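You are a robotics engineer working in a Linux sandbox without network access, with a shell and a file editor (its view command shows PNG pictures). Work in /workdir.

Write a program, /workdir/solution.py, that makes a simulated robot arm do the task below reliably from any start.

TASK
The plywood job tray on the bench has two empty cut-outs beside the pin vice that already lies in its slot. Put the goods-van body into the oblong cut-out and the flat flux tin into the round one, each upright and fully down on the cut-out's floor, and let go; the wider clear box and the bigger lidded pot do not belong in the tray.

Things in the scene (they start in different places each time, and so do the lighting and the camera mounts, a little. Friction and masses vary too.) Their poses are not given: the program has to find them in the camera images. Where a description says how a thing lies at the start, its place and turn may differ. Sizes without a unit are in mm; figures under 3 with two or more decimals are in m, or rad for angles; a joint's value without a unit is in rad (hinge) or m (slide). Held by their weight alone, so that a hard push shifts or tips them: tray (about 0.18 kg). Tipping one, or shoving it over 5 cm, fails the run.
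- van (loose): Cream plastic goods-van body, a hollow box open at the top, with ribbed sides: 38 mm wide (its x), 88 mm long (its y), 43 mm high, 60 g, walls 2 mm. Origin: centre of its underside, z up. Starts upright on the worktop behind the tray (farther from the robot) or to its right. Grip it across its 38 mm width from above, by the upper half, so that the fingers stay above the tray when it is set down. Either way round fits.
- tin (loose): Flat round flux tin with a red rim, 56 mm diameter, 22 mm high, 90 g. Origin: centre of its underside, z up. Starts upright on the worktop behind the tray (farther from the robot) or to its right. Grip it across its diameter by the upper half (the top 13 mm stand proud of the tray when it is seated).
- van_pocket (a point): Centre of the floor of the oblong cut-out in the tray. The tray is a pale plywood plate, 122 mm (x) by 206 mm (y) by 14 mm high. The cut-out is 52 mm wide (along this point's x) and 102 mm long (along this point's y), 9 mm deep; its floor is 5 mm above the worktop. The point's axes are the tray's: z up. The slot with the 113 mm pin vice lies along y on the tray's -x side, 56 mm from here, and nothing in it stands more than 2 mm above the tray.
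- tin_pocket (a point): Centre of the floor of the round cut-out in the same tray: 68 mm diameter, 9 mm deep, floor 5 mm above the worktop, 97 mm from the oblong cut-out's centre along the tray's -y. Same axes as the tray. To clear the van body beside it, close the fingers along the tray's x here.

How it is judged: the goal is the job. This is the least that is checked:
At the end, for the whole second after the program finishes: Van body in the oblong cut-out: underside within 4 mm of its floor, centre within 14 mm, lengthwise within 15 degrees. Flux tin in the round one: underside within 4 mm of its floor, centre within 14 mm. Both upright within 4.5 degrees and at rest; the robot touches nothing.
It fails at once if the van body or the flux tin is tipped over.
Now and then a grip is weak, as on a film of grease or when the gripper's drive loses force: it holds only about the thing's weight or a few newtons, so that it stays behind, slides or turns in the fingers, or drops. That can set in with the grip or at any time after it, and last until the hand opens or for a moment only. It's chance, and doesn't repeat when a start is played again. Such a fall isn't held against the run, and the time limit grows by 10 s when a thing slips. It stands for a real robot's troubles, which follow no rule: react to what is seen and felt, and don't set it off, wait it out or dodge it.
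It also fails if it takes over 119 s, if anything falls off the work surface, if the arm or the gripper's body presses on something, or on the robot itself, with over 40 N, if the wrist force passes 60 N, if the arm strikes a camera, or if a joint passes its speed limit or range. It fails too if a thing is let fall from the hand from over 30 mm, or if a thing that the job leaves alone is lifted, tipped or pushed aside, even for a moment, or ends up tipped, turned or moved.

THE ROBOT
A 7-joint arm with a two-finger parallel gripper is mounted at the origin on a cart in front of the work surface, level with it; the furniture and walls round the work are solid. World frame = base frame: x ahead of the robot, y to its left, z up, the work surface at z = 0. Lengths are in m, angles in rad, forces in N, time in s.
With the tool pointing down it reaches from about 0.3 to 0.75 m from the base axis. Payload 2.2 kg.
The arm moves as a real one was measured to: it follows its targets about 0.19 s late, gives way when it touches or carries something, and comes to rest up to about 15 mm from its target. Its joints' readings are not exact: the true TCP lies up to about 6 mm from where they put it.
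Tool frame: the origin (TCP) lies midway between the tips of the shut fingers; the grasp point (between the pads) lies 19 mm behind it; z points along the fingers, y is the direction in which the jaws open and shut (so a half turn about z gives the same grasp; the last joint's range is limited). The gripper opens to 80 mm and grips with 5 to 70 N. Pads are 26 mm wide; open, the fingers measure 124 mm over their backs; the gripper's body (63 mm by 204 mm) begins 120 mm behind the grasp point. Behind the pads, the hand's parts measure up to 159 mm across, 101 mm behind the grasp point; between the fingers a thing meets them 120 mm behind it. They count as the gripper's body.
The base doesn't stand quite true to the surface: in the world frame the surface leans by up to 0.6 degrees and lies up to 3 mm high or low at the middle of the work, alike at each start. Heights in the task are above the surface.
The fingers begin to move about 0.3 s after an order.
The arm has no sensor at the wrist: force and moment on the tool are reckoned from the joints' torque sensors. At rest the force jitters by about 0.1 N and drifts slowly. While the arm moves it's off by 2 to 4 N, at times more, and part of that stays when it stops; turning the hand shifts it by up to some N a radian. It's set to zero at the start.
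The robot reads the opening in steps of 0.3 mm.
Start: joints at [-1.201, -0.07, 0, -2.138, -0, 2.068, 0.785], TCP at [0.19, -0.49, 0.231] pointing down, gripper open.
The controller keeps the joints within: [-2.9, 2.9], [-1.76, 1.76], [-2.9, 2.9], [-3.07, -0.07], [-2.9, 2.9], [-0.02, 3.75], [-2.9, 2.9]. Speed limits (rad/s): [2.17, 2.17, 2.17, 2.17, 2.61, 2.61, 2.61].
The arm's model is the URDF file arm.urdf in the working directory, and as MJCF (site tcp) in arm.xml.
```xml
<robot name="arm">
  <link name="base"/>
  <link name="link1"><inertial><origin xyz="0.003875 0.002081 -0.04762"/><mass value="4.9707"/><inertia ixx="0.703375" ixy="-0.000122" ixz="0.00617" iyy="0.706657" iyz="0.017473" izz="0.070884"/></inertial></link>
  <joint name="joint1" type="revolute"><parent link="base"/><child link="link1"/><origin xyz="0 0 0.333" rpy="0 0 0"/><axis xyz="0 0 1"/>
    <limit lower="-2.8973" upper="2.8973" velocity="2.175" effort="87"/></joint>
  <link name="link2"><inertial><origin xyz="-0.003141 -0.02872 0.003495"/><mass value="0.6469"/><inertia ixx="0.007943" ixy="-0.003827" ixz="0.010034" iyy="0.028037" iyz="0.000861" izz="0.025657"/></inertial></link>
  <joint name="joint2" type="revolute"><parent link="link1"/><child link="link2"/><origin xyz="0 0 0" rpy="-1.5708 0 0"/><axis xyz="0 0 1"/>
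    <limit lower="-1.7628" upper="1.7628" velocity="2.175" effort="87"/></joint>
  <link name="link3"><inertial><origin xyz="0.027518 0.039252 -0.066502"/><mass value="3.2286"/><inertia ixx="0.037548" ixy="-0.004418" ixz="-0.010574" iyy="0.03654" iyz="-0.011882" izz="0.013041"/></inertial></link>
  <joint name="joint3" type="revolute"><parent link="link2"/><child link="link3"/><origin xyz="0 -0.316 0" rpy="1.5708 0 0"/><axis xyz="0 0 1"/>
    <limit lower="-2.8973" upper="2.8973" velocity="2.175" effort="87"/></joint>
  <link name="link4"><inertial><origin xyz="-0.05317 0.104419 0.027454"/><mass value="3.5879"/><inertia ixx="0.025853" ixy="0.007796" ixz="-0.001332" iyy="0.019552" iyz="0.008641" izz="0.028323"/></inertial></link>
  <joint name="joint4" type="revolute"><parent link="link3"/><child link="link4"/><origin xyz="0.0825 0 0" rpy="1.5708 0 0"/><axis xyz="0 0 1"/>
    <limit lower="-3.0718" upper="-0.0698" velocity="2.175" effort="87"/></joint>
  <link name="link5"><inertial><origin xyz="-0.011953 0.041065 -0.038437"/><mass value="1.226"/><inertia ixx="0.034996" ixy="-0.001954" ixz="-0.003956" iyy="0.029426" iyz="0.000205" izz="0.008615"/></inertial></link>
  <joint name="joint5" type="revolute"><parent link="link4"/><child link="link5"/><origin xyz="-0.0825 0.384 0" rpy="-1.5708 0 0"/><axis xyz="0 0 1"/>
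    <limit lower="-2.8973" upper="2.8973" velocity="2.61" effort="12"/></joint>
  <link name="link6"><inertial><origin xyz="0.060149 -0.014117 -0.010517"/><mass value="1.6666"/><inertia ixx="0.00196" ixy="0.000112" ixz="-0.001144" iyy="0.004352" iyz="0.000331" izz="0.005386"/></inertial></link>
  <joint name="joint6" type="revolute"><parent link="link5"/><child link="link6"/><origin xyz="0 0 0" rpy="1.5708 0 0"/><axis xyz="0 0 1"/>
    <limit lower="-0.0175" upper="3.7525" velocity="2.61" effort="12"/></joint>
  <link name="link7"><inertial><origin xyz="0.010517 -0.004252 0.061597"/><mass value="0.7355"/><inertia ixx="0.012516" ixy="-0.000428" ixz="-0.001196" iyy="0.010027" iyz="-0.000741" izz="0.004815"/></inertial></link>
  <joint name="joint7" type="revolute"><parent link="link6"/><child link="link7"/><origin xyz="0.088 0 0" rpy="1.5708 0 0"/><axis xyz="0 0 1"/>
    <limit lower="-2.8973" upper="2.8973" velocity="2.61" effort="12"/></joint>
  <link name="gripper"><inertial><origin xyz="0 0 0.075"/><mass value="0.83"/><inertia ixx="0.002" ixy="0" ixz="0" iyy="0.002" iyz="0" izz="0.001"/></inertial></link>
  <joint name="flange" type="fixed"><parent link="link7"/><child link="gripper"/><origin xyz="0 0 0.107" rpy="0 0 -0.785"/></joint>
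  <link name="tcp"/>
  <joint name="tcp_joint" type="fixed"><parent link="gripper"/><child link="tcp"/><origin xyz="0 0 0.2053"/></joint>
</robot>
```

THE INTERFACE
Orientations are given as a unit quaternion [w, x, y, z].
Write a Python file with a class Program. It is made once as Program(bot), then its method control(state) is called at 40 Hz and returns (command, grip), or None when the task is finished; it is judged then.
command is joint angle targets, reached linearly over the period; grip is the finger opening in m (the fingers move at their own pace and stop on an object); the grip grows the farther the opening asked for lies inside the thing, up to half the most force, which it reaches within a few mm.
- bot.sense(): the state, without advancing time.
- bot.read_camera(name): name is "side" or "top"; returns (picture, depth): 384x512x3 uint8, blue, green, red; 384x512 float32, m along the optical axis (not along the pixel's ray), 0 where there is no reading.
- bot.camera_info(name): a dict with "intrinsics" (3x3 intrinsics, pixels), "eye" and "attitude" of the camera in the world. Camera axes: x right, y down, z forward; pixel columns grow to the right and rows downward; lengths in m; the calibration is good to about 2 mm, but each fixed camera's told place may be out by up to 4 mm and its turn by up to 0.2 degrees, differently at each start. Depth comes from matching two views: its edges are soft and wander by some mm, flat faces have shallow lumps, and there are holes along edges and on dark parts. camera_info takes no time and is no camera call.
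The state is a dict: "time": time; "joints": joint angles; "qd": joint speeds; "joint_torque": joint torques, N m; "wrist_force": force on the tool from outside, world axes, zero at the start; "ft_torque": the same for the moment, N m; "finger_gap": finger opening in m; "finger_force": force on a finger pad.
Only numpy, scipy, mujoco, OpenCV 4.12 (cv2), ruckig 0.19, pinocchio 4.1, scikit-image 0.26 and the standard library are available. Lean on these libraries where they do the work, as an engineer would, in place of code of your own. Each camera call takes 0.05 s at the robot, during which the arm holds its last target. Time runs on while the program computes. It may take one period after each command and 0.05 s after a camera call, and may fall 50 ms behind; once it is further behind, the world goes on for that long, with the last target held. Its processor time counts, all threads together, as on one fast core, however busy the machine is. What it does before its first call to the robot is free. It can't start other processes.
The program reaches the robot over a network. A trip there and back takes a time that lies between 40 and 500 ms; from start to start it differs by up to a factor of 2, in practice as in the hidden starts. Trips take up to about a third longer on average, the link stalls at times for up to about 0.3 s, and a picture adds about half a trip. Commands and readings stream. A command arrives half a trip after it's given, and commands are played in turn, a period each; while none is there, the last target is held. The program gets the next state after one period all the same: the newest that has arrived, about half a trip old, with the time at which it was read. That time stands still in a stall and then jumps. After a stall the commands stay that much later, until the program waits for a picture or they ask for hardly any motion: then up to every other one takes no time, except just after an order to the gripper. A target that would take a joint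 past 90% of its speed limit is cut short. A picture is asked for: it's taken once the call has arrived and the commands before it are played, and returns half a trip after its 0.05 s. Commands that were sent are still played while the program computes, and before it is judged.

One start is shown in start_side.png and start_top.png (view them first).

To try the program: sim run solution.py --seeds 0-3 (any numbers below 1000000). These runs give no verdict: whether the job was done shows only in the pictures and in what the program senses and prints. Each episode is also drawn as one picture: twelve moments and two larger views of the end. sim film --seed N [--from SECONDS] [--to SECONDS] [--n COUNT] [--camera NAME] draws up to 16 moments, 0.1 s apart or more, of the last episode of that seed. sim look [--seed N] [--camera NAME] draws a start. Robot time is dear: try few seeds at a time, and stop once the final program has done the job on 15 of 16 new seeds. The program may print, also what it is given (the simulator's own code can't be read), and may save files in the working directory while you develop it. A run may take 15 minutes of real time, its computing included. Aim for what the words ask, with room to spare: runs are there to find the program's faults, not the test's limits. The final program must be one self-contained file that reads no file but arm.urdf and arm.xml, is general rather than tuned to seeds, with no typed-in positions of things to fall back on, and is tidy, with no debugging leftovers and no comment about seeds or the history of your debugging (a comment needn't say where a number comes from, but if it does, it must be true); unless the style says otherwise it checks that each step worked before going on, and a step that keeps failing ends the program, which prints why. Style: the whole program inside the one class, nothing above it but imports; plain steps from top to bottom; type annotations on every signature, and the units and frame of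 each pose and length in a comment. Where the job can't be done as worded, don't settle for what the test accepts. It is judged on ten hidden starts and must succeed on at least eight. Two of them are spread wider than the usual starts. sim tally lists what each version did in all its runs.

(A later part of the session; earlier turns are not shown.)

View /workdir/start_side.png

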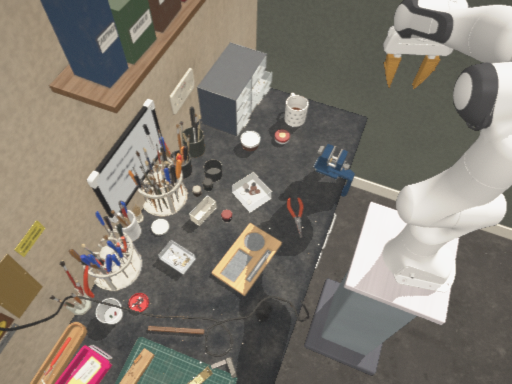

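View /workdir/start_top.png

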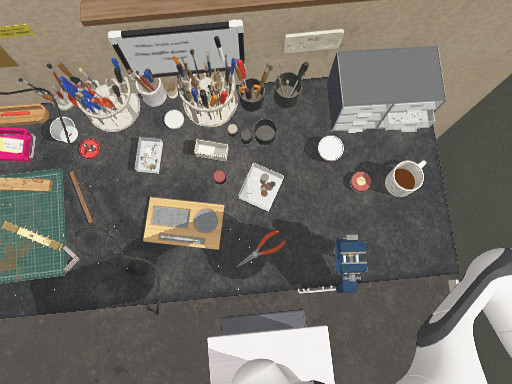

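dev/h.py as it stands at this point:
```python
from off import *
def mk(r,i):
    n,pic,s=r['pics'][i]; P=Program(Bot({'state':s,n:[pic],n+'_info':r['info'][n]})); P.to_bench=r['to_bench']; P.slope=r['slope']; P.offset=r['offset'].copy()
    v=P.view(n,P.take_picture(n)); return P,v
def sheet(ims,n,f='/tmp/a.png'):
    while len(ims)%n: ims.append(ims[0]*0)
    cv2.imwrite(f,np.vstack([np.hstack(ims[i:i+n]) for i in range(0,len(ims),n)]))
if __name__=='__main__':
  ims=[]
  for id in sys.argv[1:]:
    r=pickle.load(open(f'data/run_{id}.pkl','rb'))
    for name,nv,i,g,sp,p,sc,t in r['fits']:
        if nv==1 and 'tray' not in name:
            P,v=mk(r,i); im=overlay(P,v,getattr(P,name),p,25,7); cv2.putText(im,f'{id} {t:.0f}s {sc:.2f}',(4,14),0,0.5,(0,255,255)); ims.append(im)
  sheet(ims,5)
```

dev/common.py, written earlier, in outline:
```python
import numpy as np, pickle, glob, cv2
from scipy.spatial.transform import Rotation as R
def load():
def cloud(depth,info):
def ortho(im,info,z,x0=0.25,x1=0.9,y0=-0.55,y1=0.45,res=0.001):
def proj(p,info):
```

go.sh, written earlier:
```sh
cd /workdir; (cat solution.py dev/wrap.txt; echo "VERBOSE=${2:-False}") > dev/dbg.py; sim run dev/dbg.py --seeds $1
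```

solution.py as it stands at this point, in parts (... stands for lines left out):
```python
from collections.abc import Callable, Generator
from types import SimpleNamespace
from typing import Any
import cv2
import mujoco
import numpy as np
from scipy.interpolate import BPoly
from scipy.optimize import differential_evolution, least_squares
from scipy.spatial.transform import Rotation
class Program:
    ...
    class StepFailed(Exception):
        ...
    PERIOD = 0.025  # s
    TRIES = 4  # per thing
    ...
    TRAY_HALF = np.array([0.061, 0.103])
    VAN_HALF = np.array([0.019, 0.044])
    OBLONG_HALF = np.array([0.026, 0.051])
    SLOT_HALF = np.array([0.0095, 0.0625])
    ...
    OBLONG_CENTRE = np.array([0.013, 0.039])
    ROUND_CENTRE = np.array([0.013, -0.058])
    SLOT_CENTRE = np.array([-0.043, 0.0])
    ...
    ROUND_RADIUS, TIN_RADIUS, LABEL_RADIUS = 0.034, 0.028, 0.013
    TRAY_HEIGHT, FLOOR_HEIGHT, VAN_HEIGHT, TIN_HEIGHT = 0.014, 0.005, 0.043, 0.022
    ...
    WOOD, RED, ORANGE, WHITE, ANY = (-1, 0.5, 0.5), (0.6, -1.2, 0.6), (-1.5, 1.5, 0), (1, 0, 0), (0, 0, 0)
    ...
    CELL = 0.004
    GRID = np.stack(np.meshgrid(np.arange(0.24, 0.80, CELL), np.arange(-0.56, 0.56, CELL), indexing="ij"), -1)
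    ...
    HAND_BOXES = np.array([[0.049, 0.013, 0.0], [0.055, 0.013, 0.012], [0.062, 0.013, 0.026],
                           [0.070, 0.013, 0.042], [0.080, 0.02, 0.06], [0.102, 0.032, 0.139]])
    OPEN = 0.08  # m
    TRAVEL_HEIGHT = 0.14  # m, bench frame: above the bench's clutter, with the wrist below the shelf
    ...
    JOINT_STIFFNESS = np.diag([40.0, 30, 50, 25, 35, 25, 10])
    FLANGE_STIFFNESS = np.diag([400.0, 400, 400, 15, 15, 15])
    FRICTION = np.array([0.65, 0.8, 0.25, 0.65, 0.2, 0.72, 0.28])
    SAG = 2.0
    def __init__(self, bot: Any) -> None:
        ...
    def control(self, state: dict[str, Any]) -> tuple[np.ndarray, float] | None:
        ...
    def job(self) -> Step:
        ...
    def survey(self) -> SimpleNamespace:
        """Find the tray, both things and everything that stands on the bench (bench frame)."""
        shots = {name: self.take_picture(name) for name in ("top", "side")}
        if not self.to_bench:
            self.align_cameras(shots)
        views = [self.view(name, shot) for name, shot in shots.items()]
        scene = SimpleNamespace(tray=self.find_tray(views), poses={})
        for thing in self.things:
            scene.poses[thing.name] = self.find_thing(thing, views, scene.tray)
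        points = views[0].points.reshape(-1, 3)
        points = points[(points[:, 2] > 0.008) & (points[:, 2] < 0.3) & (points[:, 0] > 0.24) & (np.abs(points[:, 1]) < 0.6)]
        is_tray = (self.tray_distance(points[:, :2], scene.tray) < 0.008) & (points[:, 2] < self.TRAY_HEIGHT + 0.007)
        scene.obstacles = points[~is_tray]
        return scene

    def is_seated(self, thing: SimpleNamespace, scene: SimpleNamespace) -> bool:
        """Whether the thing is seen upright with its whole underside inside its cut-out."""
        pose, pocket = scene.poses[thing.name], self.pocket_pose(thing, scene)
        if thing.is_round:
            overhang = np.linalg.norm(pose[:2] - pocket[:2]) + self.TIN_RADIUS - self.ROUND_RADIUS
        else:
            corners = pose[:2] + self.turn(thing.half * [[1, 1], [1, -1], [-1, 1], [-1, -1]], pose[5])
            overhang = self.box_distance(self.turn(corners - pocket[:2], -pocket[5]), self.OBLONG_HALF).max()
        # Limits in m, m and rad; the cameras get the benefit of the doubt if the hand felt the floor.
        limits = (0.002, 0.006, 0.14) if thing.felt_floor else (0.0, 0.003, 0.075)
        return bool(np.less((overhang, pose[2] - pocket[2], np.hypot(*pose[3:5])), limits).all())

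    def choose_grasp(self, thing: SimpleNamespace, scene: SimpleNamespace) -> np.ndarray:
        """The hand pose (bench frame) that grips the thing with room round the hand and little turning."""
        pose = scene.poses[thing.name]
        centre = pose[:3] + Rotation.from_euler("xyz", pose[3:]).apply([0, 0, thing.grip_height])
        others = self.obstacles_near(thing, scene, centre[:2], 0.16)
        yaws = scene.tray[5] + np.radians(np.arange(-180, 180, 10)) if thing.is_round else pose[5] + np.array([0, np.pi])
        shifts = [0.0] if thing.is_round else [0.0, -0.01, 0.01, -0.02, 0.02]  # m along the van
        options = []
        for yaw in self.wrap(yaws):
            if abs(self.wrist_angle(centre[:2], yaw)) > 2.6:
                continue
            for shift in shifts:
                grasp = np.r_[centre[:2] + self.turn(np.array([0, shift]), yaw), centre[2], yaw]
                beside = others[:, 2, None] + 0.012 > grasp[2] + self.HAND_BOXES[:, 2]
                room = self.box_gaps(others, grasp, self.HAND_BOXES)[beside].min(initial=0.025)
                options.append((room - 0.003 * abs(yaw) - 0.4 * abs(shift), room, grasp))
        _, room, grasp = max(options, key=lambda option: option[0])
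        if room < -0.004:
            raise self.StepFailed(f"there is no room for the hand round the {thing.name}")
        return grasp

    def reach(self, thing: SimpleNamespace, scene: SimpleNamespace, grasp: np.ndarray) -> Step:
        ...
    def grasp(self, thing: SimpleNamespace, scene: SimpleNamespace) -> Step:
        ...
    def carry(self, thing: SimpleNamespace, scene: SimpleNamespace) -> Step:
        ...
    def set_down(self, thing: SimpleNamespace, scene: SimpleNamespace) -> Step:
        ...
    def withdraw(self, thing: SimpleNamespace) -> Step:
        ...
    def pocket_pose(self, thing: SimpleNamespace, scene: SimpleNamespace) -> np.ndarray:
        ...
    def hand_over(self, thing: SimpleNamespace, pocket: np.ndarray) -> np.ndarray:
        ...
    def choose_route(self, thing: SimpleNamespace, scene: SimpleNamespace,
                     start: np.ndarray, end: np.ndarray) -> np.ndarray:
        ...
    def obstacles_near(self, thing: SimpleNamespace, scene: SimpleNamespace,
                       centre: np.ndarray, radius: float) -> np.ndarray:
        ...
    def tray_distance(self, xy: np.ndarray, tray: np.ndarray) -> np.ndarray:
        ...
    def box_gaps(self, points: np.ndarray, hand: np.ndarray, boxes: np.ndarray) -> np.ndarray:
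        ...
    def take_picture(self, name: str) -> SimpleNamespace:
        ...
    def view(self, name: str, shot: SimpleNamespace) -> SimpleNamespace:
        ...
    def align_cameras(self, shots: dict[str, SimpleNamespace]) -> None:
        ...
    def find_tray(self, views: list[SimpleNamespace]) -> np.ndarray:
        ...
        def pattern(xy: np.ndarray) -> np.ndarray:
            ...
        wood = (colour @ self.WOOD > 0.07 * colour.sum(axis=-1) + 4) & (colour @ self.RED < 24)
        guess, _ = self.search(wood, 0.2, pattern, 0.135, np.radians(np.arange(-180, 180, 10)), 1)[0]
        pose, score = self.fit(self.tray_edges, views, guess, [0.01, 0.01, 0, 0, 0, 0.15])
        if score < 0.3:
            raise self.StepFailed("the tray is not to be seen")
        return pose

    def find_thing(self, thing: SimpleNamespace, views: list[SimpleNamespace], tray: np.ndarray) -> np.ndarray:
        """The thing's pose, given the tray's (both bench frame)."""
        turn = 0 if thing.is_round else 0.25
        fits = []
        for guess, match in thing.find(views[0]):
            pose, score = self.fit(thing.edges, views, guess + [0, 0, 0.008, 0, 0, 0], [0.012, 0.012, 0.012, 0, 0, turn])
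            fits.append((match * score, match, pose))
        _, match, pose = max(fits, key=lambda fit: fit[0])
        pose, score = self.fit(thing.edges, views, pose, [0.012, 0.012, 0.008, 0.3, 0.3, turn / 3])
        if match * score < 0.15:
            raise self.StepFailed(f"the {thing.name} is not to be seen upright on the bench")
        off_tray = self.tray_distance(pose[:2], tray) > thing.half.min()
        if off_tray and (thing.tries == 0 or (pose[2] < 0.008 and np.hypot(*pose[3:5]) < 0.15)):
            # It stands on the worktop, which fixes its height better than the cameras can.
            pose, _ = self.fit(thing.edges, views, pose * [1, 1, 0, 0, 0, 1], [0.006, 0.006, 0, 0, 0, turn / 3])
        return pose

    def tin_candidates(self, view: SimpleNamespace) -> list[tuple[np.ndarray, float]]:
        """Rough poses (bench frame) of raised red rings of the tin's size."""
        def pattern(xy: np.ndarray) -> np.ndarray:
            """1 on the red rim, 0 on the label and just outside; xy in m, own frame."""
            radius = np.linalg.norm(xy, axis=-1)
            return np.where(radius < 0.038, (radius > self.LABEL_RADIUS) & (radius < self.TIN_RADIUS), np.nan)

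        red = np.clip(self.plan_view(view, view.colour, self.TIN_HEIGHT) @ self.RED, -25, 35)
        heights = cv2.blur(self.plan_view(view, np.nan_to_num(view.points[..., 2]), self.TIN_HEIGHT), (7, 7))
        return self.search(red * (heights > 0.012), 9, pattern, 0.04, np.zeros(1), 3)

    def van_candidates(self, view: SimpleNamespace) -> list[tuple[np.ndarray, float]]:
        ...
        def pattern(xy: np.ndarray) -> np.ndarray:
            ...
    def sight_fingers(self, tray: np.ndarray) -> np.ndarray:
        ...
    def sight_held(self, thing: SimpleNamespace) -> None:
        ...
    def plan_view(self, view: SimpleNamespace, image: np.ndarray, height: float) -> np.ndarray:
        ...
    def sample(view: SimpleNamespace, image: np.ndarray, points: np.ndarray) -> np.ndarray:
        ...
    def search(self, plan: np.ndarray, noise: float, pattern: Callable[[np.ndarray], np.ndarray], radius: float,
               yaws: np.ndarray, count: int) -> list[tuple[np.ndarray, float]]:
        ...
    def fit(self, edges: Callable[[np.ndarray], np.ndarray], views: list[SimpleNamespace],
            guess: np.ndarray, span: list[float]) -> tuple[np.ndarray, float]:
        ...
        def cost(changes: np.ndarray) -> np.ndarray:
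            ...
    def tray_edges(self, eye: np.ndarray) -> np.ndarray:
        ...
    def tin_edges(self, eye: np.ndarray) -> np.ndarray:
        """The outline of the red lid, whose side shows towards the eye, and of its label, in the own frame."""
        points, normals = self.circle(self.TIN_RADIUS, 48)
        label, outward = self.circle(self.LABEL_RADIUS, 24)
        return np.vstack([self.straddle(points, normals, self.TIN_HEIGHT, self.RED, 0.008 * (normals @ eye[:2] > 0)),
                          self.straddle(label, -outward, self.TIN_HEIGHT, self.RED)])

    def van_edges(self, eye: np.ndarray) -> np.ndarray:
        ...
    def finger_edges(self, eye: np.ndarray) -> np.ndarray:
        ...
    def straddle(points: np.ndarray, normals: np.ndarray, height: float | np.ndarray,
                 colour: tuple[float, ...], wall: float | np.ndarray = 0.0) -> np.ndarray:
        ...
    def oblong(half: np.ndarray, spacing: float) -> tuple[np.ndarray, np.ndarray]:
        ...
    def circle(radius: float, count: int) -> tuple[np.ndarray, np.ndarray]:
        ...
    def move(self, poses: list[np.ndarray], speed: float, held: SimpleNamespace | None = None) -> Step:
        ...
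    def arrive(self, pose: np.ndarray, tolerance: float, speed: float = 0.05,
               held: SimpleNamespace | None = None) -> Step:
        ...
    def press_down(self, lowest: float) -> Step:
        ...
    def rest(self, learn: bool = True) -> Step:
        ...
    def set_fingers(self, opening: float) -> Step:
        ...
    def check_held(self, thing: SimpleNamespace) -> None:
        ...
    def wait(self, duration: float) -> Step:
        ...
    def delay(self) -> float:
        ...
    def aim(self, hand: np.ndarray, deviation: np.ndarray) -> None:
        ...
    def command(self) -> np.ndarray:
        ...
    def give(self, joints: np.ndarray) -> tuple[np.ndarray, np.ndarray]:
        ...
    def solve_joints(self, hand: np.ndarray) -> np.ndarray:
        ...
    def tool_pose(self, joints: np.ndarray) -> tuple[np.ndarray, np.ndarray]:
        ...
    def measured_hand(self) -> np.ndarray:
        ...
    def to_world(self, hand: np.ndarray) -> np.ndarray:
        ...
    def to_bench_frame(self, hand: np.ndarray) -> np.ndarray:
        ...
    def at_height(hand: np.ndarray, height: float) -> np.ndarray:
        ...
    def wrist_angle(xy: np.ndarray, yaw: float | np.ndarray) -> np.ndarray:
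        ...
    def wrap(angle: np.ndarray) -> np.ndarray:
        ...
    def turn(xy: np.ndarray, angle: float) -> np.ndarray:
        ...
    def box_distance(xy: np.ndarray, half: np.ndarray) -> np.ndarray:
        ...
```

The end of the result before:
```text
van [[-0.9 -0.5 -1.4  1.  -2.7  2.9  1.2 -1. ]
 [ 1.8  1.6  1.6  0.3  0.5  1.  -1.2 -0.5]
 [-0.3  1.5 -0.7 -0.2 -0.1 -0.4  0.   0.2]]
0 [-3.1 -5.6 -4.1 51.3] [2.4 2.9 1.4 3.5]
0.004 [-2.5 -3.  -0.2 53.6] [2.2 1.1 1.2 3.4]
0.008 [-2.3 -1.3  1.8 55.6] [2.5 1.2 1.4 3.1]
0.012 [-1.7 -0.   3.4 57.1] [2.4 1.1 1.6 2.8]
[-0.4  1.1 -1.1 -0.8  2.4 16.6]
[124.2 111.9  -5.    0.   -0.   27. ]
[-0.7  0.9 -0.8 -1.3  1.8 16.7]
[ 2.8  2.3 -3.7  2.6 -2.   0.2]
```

```bash
cd /workdir; python - <<'E'
s=open('solution.py').read()
def rep(a,b):
    global s
    assert a in s,a
    s=s.replace(a,b)
def between(a,b,new):
    global s
    i=s.index(a); j=s.index(b,i); s=s[:i]+new+s[j:]
rep("self.RED, 0.008 * (normals","self.RED, 0.006 * (normals")
between("        off_tray = self.tray_distance(pose","    def tin_candidates",'''        # A thing that lies level on the worktop or in its cut-out is fitted again at that known height.
        # The limits (m, rad) are wider where the hand has felt the floor or has not moved the thing yet.
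        in_tray = self.tray_distance(pose[:2], scene.tray) < 0
        support = self.FLOOR_HEIGHT if in_tray else 0.0
        most_rise, most_tilt = (0.008, 0.15) if thing.felt_floor or not in_tray else (0.003, 0.07)
        if thing.tries == 0 or (pose[2] - support < most_rise and np.hypot(*pose[3:5]) < most_tilt):
            level = np.r_[pose[:2], support, 0, 0, pose[5]]
            pose, _ = self.fit(thing.edges, views, level, [0.007, 0.007, 0, 0, 0, turn / 3])
        return pose

''')
rep("views: list[SimpleNamespace], tray: np.ndarray) -> np.ndarray:\n        \"\"\"The thing's pose, given the tray's (both bench frame).","views: list[SimpleNamespace], scene: SimpleNamespace) -> np.ndarray:\n        \"\"\"The thing's pose, bench frame.")
rep("self.find_thing(thing, views, scene.tray)","self.find_thing(thing, views, scene)")
between("        # Limits in m, m and rad","    def choose_grasp",'''        level = pose[2] == self.FLOOR_HEIGHT and not pose[3:5].any()
        return bool(level and overhang < (0.0015 if thing.felt_floor else 0.0))

''')
open('solution.py','w').write(s)
w=open('dev/wrap.txt').read()
w=w.replace("        if len(v)==1 and","        if sp[3]: s.free[e.__name__[:3]]=np.r_[p[2]*1000,np.degrees(p[3:5]),sc*100]\n        if len(v)==1 and").replace("s.fits=[];","s.fits=[]; s.free={};").replace("np.degrees(p-k)[3:],s.is_seated(th,sc)]","round(np.degrees(p-k)[5]),'free',s.free['tin' if th.is_round else 'van'],s.is_seated(th,sc)]").replace("o+=[th.name,","o+=['|',th.name[-3:],")
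open('dev/wrap.txt','w').write(w)
E
bash dev/go.sh 1-4
```

```text
seed 1: ran (65.26 s, 3.91 s of it while the program computed)
  peaks (forces smoothed over 0.04 s; joint_speed as a share of its limit): {'wrist_N': 8.58, 'joint_speed': 0.62}
  printed:
    [1.0] survey 247970 tray [402.3 173.7  16. ] | tin [  17.5 -455.1   -5. ] -16 free [-0.3 -2.1  1.2 52.9] False | ody [197.   25.4  -5. ] -12 free [-0.6  1.1  1.4 52.8] False
    [6.3] finger_edges shift [-6.2  3.7  0. ] [0. 0. 0.] 0.28
    [11.9] pressed True z-lowest 13.8 xy [ 0.2 -0.9] Fz 7.5
    [15.8] grasp flux tin 52.1 35.2 yaw -84 [  0.   -0.7 -11.2] off [ 6.2 -3.8  7.7]
    [23.0] tin_edges shift [-0.9 -1.6  0. ] [0. 0. 0.] 0.38
    [26.6] pressed True z-lowest 5.8 xy [1.6 0.4] Fz 2.6
    [34.0] survey 247970 tray [402.3 173.7  16. ] | tin [ 1.5 -0.8  0. ] -16 free [ 3.6 -2.3  1.9 61.5] True | ody [197.   25.2  -5. ] -12 free [-1.   1.6  1.4 52.9] False
    [40.3] finger_edges shift [-0.7 -2.8  0. ] [0. 0. 0.] 0.43
    45.0 s: the grip on the van body is weak; gripping again.
    [47.5] grasp van body 36.3 21.7 yaw 4 [  0.    0.1 -25.2] off [6.1 0.9 7.7]
    [54.8] pressed True z-lowest 5.2 xy [1.  0.1] Fz 1.6
    [62.7] survey 247970 tray [402.3 173.6  16. ] | tin [ 1.4 -0.7  0. ] -16 free [ 3.5 -2.2  0.9 61.6] True | ody [-0.8 -3.2  0. ] -2 free [ 3.7 -1.   6.3 41.8] True
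    Done: the van body and the flux tin are seated in the tray.
seed 2: ran (56.69 s, 3.76 s of it while the program computed)
  peaks (forces smoothed over 0.04 s; joint_speed as a share of its limit): {'wrist_N': 11.04, 'joint_speed': 0.63}
  printed:
    [0.9] survey 232635 tray [478.9 203.2 -14.7] | tin [108.4  80.1  -5. ] 15 free [-2.6 -0.7  2.2 53.2] False | ody [ 83.9 144.2  -5. ] 15 free [-1.7  1.7 -0.7 50.1] False
    [7.4] finger_edges shift [-1.3  3.9  0. ] [0. 0. 0.] 0.52
    [11.8] pressed True z-lowest 18.7 xy [ 1.2 -0.3] Fz 10.6
    [14.8] grasp flux tin 52.1 35.0 yaw -5 [  0.   0. -12.] off [ 0.  -2.   2.9]
    [18.2] tin_edges shift [0.2 0.7 0. ] [0. 0. 0.] 0.31
    [21.8] pressed True z-lowest 7.8 xy [ 1.  -0.2] Fz 4.9
    [29.2] survey 232635 tray [479.  203.2 -14.7] | tin [ 0.5 -0.9  0. ] 15 free [ 3.  -1.2  2.3 56.4] True | ody [ 83.9 144.   -5. ] 15 free [-2.6  1.8 -0.7 49.9] False
    [35.5] finger_edges shift [-0.9  0.3  0. ] [0. 0. 0.] 0.43
    [40.0] grasp van body 36.3 35.0 yaw 0 [  0.    0.9 -25.6] off [ 0.4 -2.   2.9]
    [46.8] pressed True z-lowest 7.8 xy [ 0.2 -0.4] Fz 3.2
    [54.2] survey 232635 tray [479.2 203.  -14.8] | tin [ 0.4 -0.7  0. ] 15 free [ 3.2 -2.2  2.  56.2] True | ody [-1. -0.  0.] 0 free [ 3.4  0.7  1.3 42.4] True
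    Done: the van body and the flux tin are seated in the tray.
seed 3: ran (59.89 s, 3.88 s of it while the program computed)
  peaks (forces smoothed over 0.04 s; joint_speed as a share of its limit): {'wrist_N': 10.69, 'joint_speed': 0.62}
  printed:
    [1.1] survey 248092 tray [456.2 190.2  -5.9] | tin [ 122.3 -290.8   -5. ] 6 free [-6.5 -1.9  1.2 52.3] False | ody [127.8  40.4  -5. ] 18 free [ 1.   0.7 -0.4 56. ] False
    [7.6] finger_edges shift [-5.4  2.5  0. ] [0. 0. 0.] 0.41
    [12.1] pressed True z-lowest 17.0 xy [ 0.5 -0.6] Fz 8.0
    [16.2] grasp flux tin 52.1 35.0 yaw 4 [  0.   -0.2 -10.7] off [ 4.7 -0.4  4.6]
    [22.2] tin_edges shift [0.2 0.7 0. ] [0. 0. 0.] 0.18
    [25.9] pressed True z-lowest 8.6 xy [2.3 0.5] Fz 4.2
    [33.3] survey 248092 tray [456.2 190.   -6. ] | tin [ 2.6 -1.6  0. ] 6 free [ 1.7  0.2  1.4 61.9] True | ody [127.9  40.7  -5. ] 18 free [ 1.3  0.6 -0.4 56. ] False
    [39.4] finger_edges shift [-3. -1.  0.] [0. 0. 0.] 0.4
    [44.1] grasp van body 36.3 35.0 yaw 12 [  0.    0.8 -24.8] off [5.1 2.1 4.6]
    [49.6] pressed True z-lowest 7.2 xy [ 1.5 -0.6] Fz 3.0
    [57.3] survey 248092 tray [456.4 190.   -6. ] | tin [ 2.5 -1.7  0. ] 6 free [ 1.7  0.1  2.8 61.8] True | ody [-0.7 -2.9  0. ] -1 free [ 3.  -0.8  0.7 48.5] True
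    Done: the van body and the flux tin are seated in the tray.
seed 4: ran (60.18 s, 3.92 s of it while the program computed)
  peaks (forces smoothed over 0.04 s; joint_speed as a share of its limit): {'wrist_N': 10.4, 'joint_speed': 0.62}
  printed:
    [1.2] survey 249736 tray [456.6 219.9 -14.6] | tin [112.3 128.2  -5. ] 15 free [-3.2  1.3  1.6 58.5] False | ody [ 214.  -394.8   -5. ] -1 free [-2.5  0.6 -0.1 47.4] False
    [8.2] finger_edges shift [-7.8 -0.6  0. ] [0. 0. 0.] 0.33
    [12.7] pressed True z-lowest 17.8 xy [ 0.7 -0.6] Fz 9.9
    [15.6] grasp flux tin 52.1 35.1 yaw -5 [  0.    0.4 -11.4] off [6.8 1.9 6. ]
    [19.4] tin_edges shift [-0.   1.8  0. ] [0. 0. 0.] 0.16
    [23.1] pressed True z-lowest 7.1 xy [ 1.1 -0.3] Fz 4.9
    [30.6] survey 249736 tray [456.7 219.9 -14.5] | tin [ 0.9 -1.4  0. ] 14 free [ 4.2 -2.   2.3 60.3] True | ody [ 213.4 -395.2   -5. ] 0 free [-2.7  0.5  0.  47.3] False
    [35.4] finger_edges shift [-0.6  4.9  0. ] [0. 0. 0.] 0.3
    [40.0] grasp van body 36.3 34.9 yaw -15 [  0.   -9.5 -25. ] off [ 6.7 -3.2  6. ]
    [49.7] pressed True z-lowest 6.9 xy [1.  0.2] Fz 4.7
    [57.6] survey 249736 tray [457.  219.9 -14.5] | tin [ 0.6 -1.5  0. ] 14 free [ 3.4 -1.3  2.5 60.1] True | ody [-0.3  1.6  0. ] 0 free [ 4.   0.2  2.5 52.5] True
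    Done: the van body and the flux tin are seated in the tray.
seed 1 drawn, picture: /workdir/pics/film_16_1.png
seed 2 drawn, picture: /workdir/pics/film_16_2.png
seed 3 drawn, picture: /workdir/pics/film_16_3.png
seed 4 drawn, picture: /workdir/pics/film_16_4.png
4 run
```

```bash
cd /workdir/dev; cat > e.py <<'E'
from h import *
ims=[]
for id in sys.argv[1:]:
    r=pickle.load(open(f'data/run_{id}.pkl','rb'))
    F=[f for f in r['fits'] if f[0]=='van_edges' and f[1]==2]; i=F[-1][2]
    for j in (i-1,i):
        P,v=mk(r,j)
        ims.append(overlay(P,v,lambda e:P.van_edges(e)[:1]*0+[[0,0,.02]]*3,F[-1][5],24,6))
        for f in F[-2:]: ims.append(overlay(P,v,P.van_edges,f[5],24,6))
    print([ (fmt(f[5]),round(f[6],3)) for f in F[-2:]])
sheet(ims,6)
E
python e.py 247970 232635 248092 249736
```

View /tmp/a.png

View /workdir/pics/film_16_1.png

```text
[(array([400.2, 209.8,   3.7,  -1. ,   6.3,  14.6]), np.float64(0.418)), (array([404.1, 211.4,   5. ,   0. ,   0. ,  14.1]), np.float64(0.38))]
[(array([500.5, 237.9,   3.4,   0.7,   1.3, -14.3]), np.float64(0.424)), (array([500.8, 237.6,   5. ,   0. ,   0. , -14.8]), np.float64(0.42))]
[(array([472.3, 224.3,   3. ,  -0.8,   0.7,  -6.8]), np.float64(0.485)), (array([472.4, 224.6,   5. ,   0. ,   0. ,  -6.7]), np.float64(0.48))]
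[(array([478.1, 256.2,   4. ,   0.2,   2.5, -14.6]), np.float64(0.525)), (array([479.4, 256.1,   5. ,   0. ,   0. , -14.4]), np.float64(0.508))]
```

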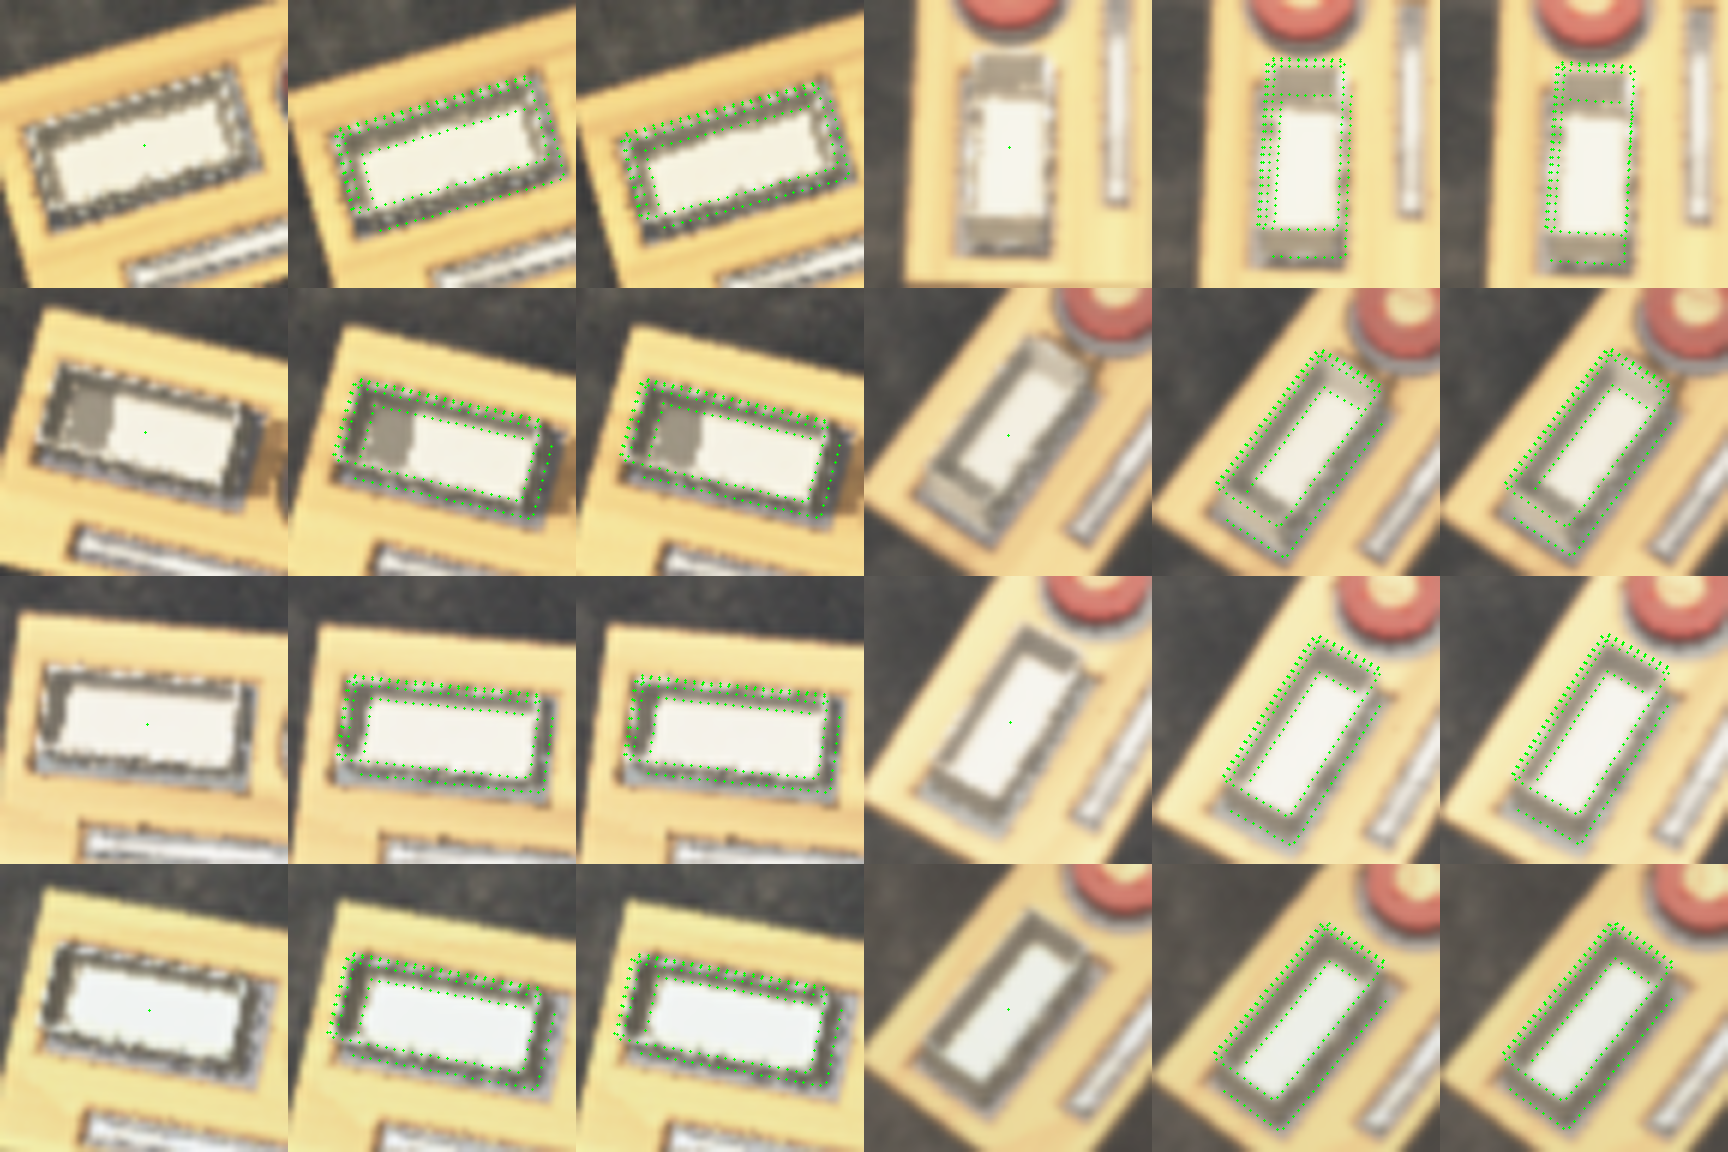

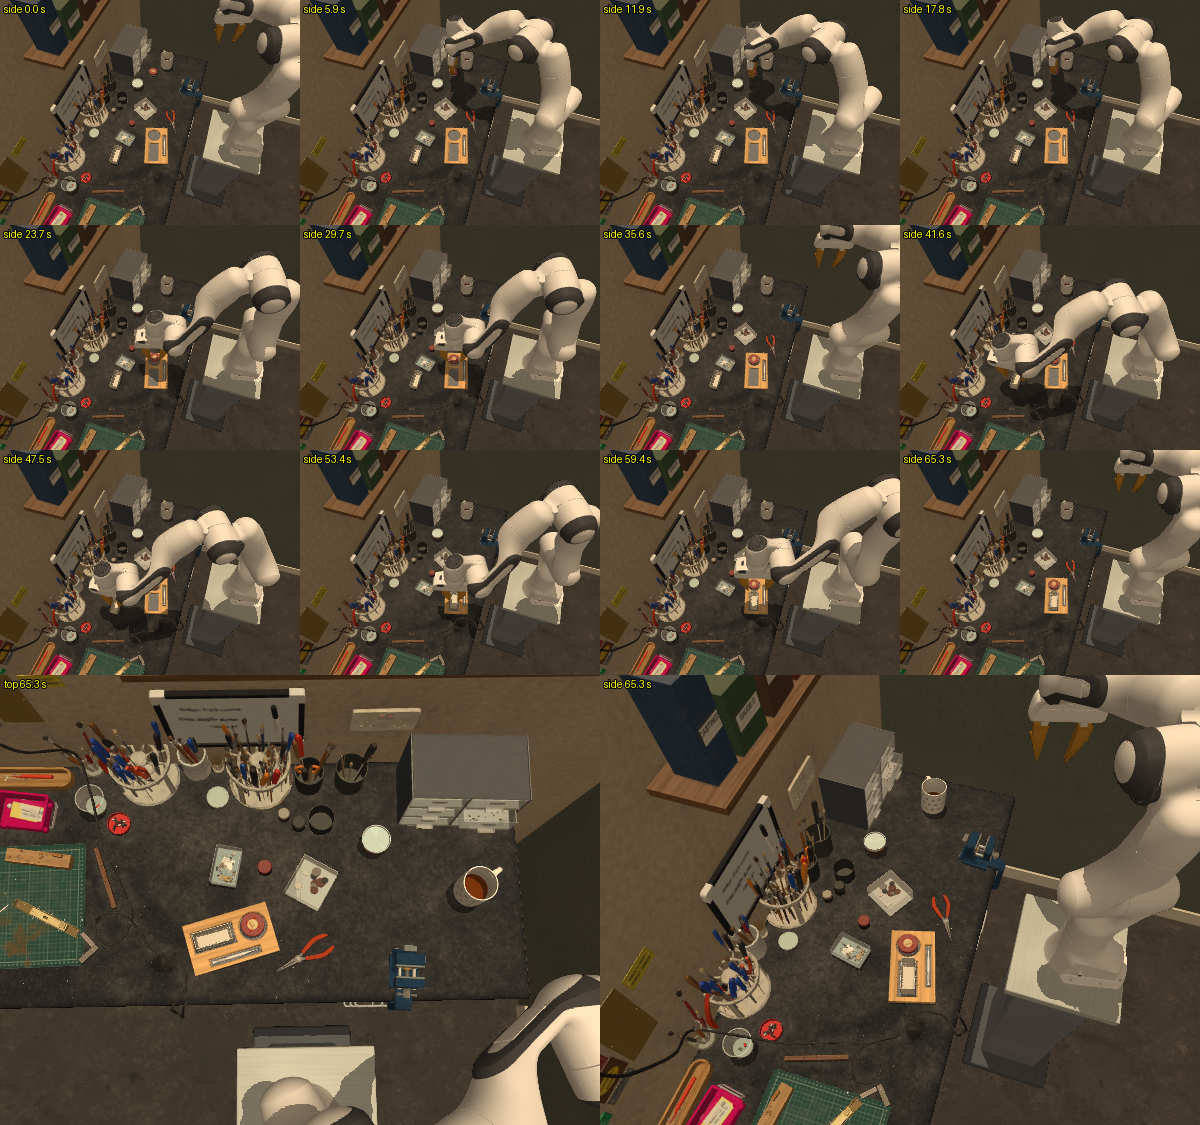

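```bash
cd /workdir/dev; cat > p.py <<'E'
from common import *
import sys
r=pickle.load(open(f'../data/run_{sys.argv[1]}.pkl','rb')); L=r['log'][:-1]; A=lambda k:np.array([l[k] for l in L]); t=A('time'); m=(t>float(sys.argv[2]))&(t<float(sys.argv[3]))
cv2.imwrite('/tmp/a.png',plot(t[m],[('gap',np.c_[A('finger_gap')*1000,A('grip')*1000,A('finger_force')][m]),('z',np.c_[A('meas')[:,2],A('hand')[:,2]][m].clip(-1,.09)*1000),('F',A('wrist_force')[m]),('x',np.c_[A('meas')[:,0],A('hand')[:,0]][m]*1000)],H=300))
E
python p.py 247970 5 60
```

View /tmp/a.png

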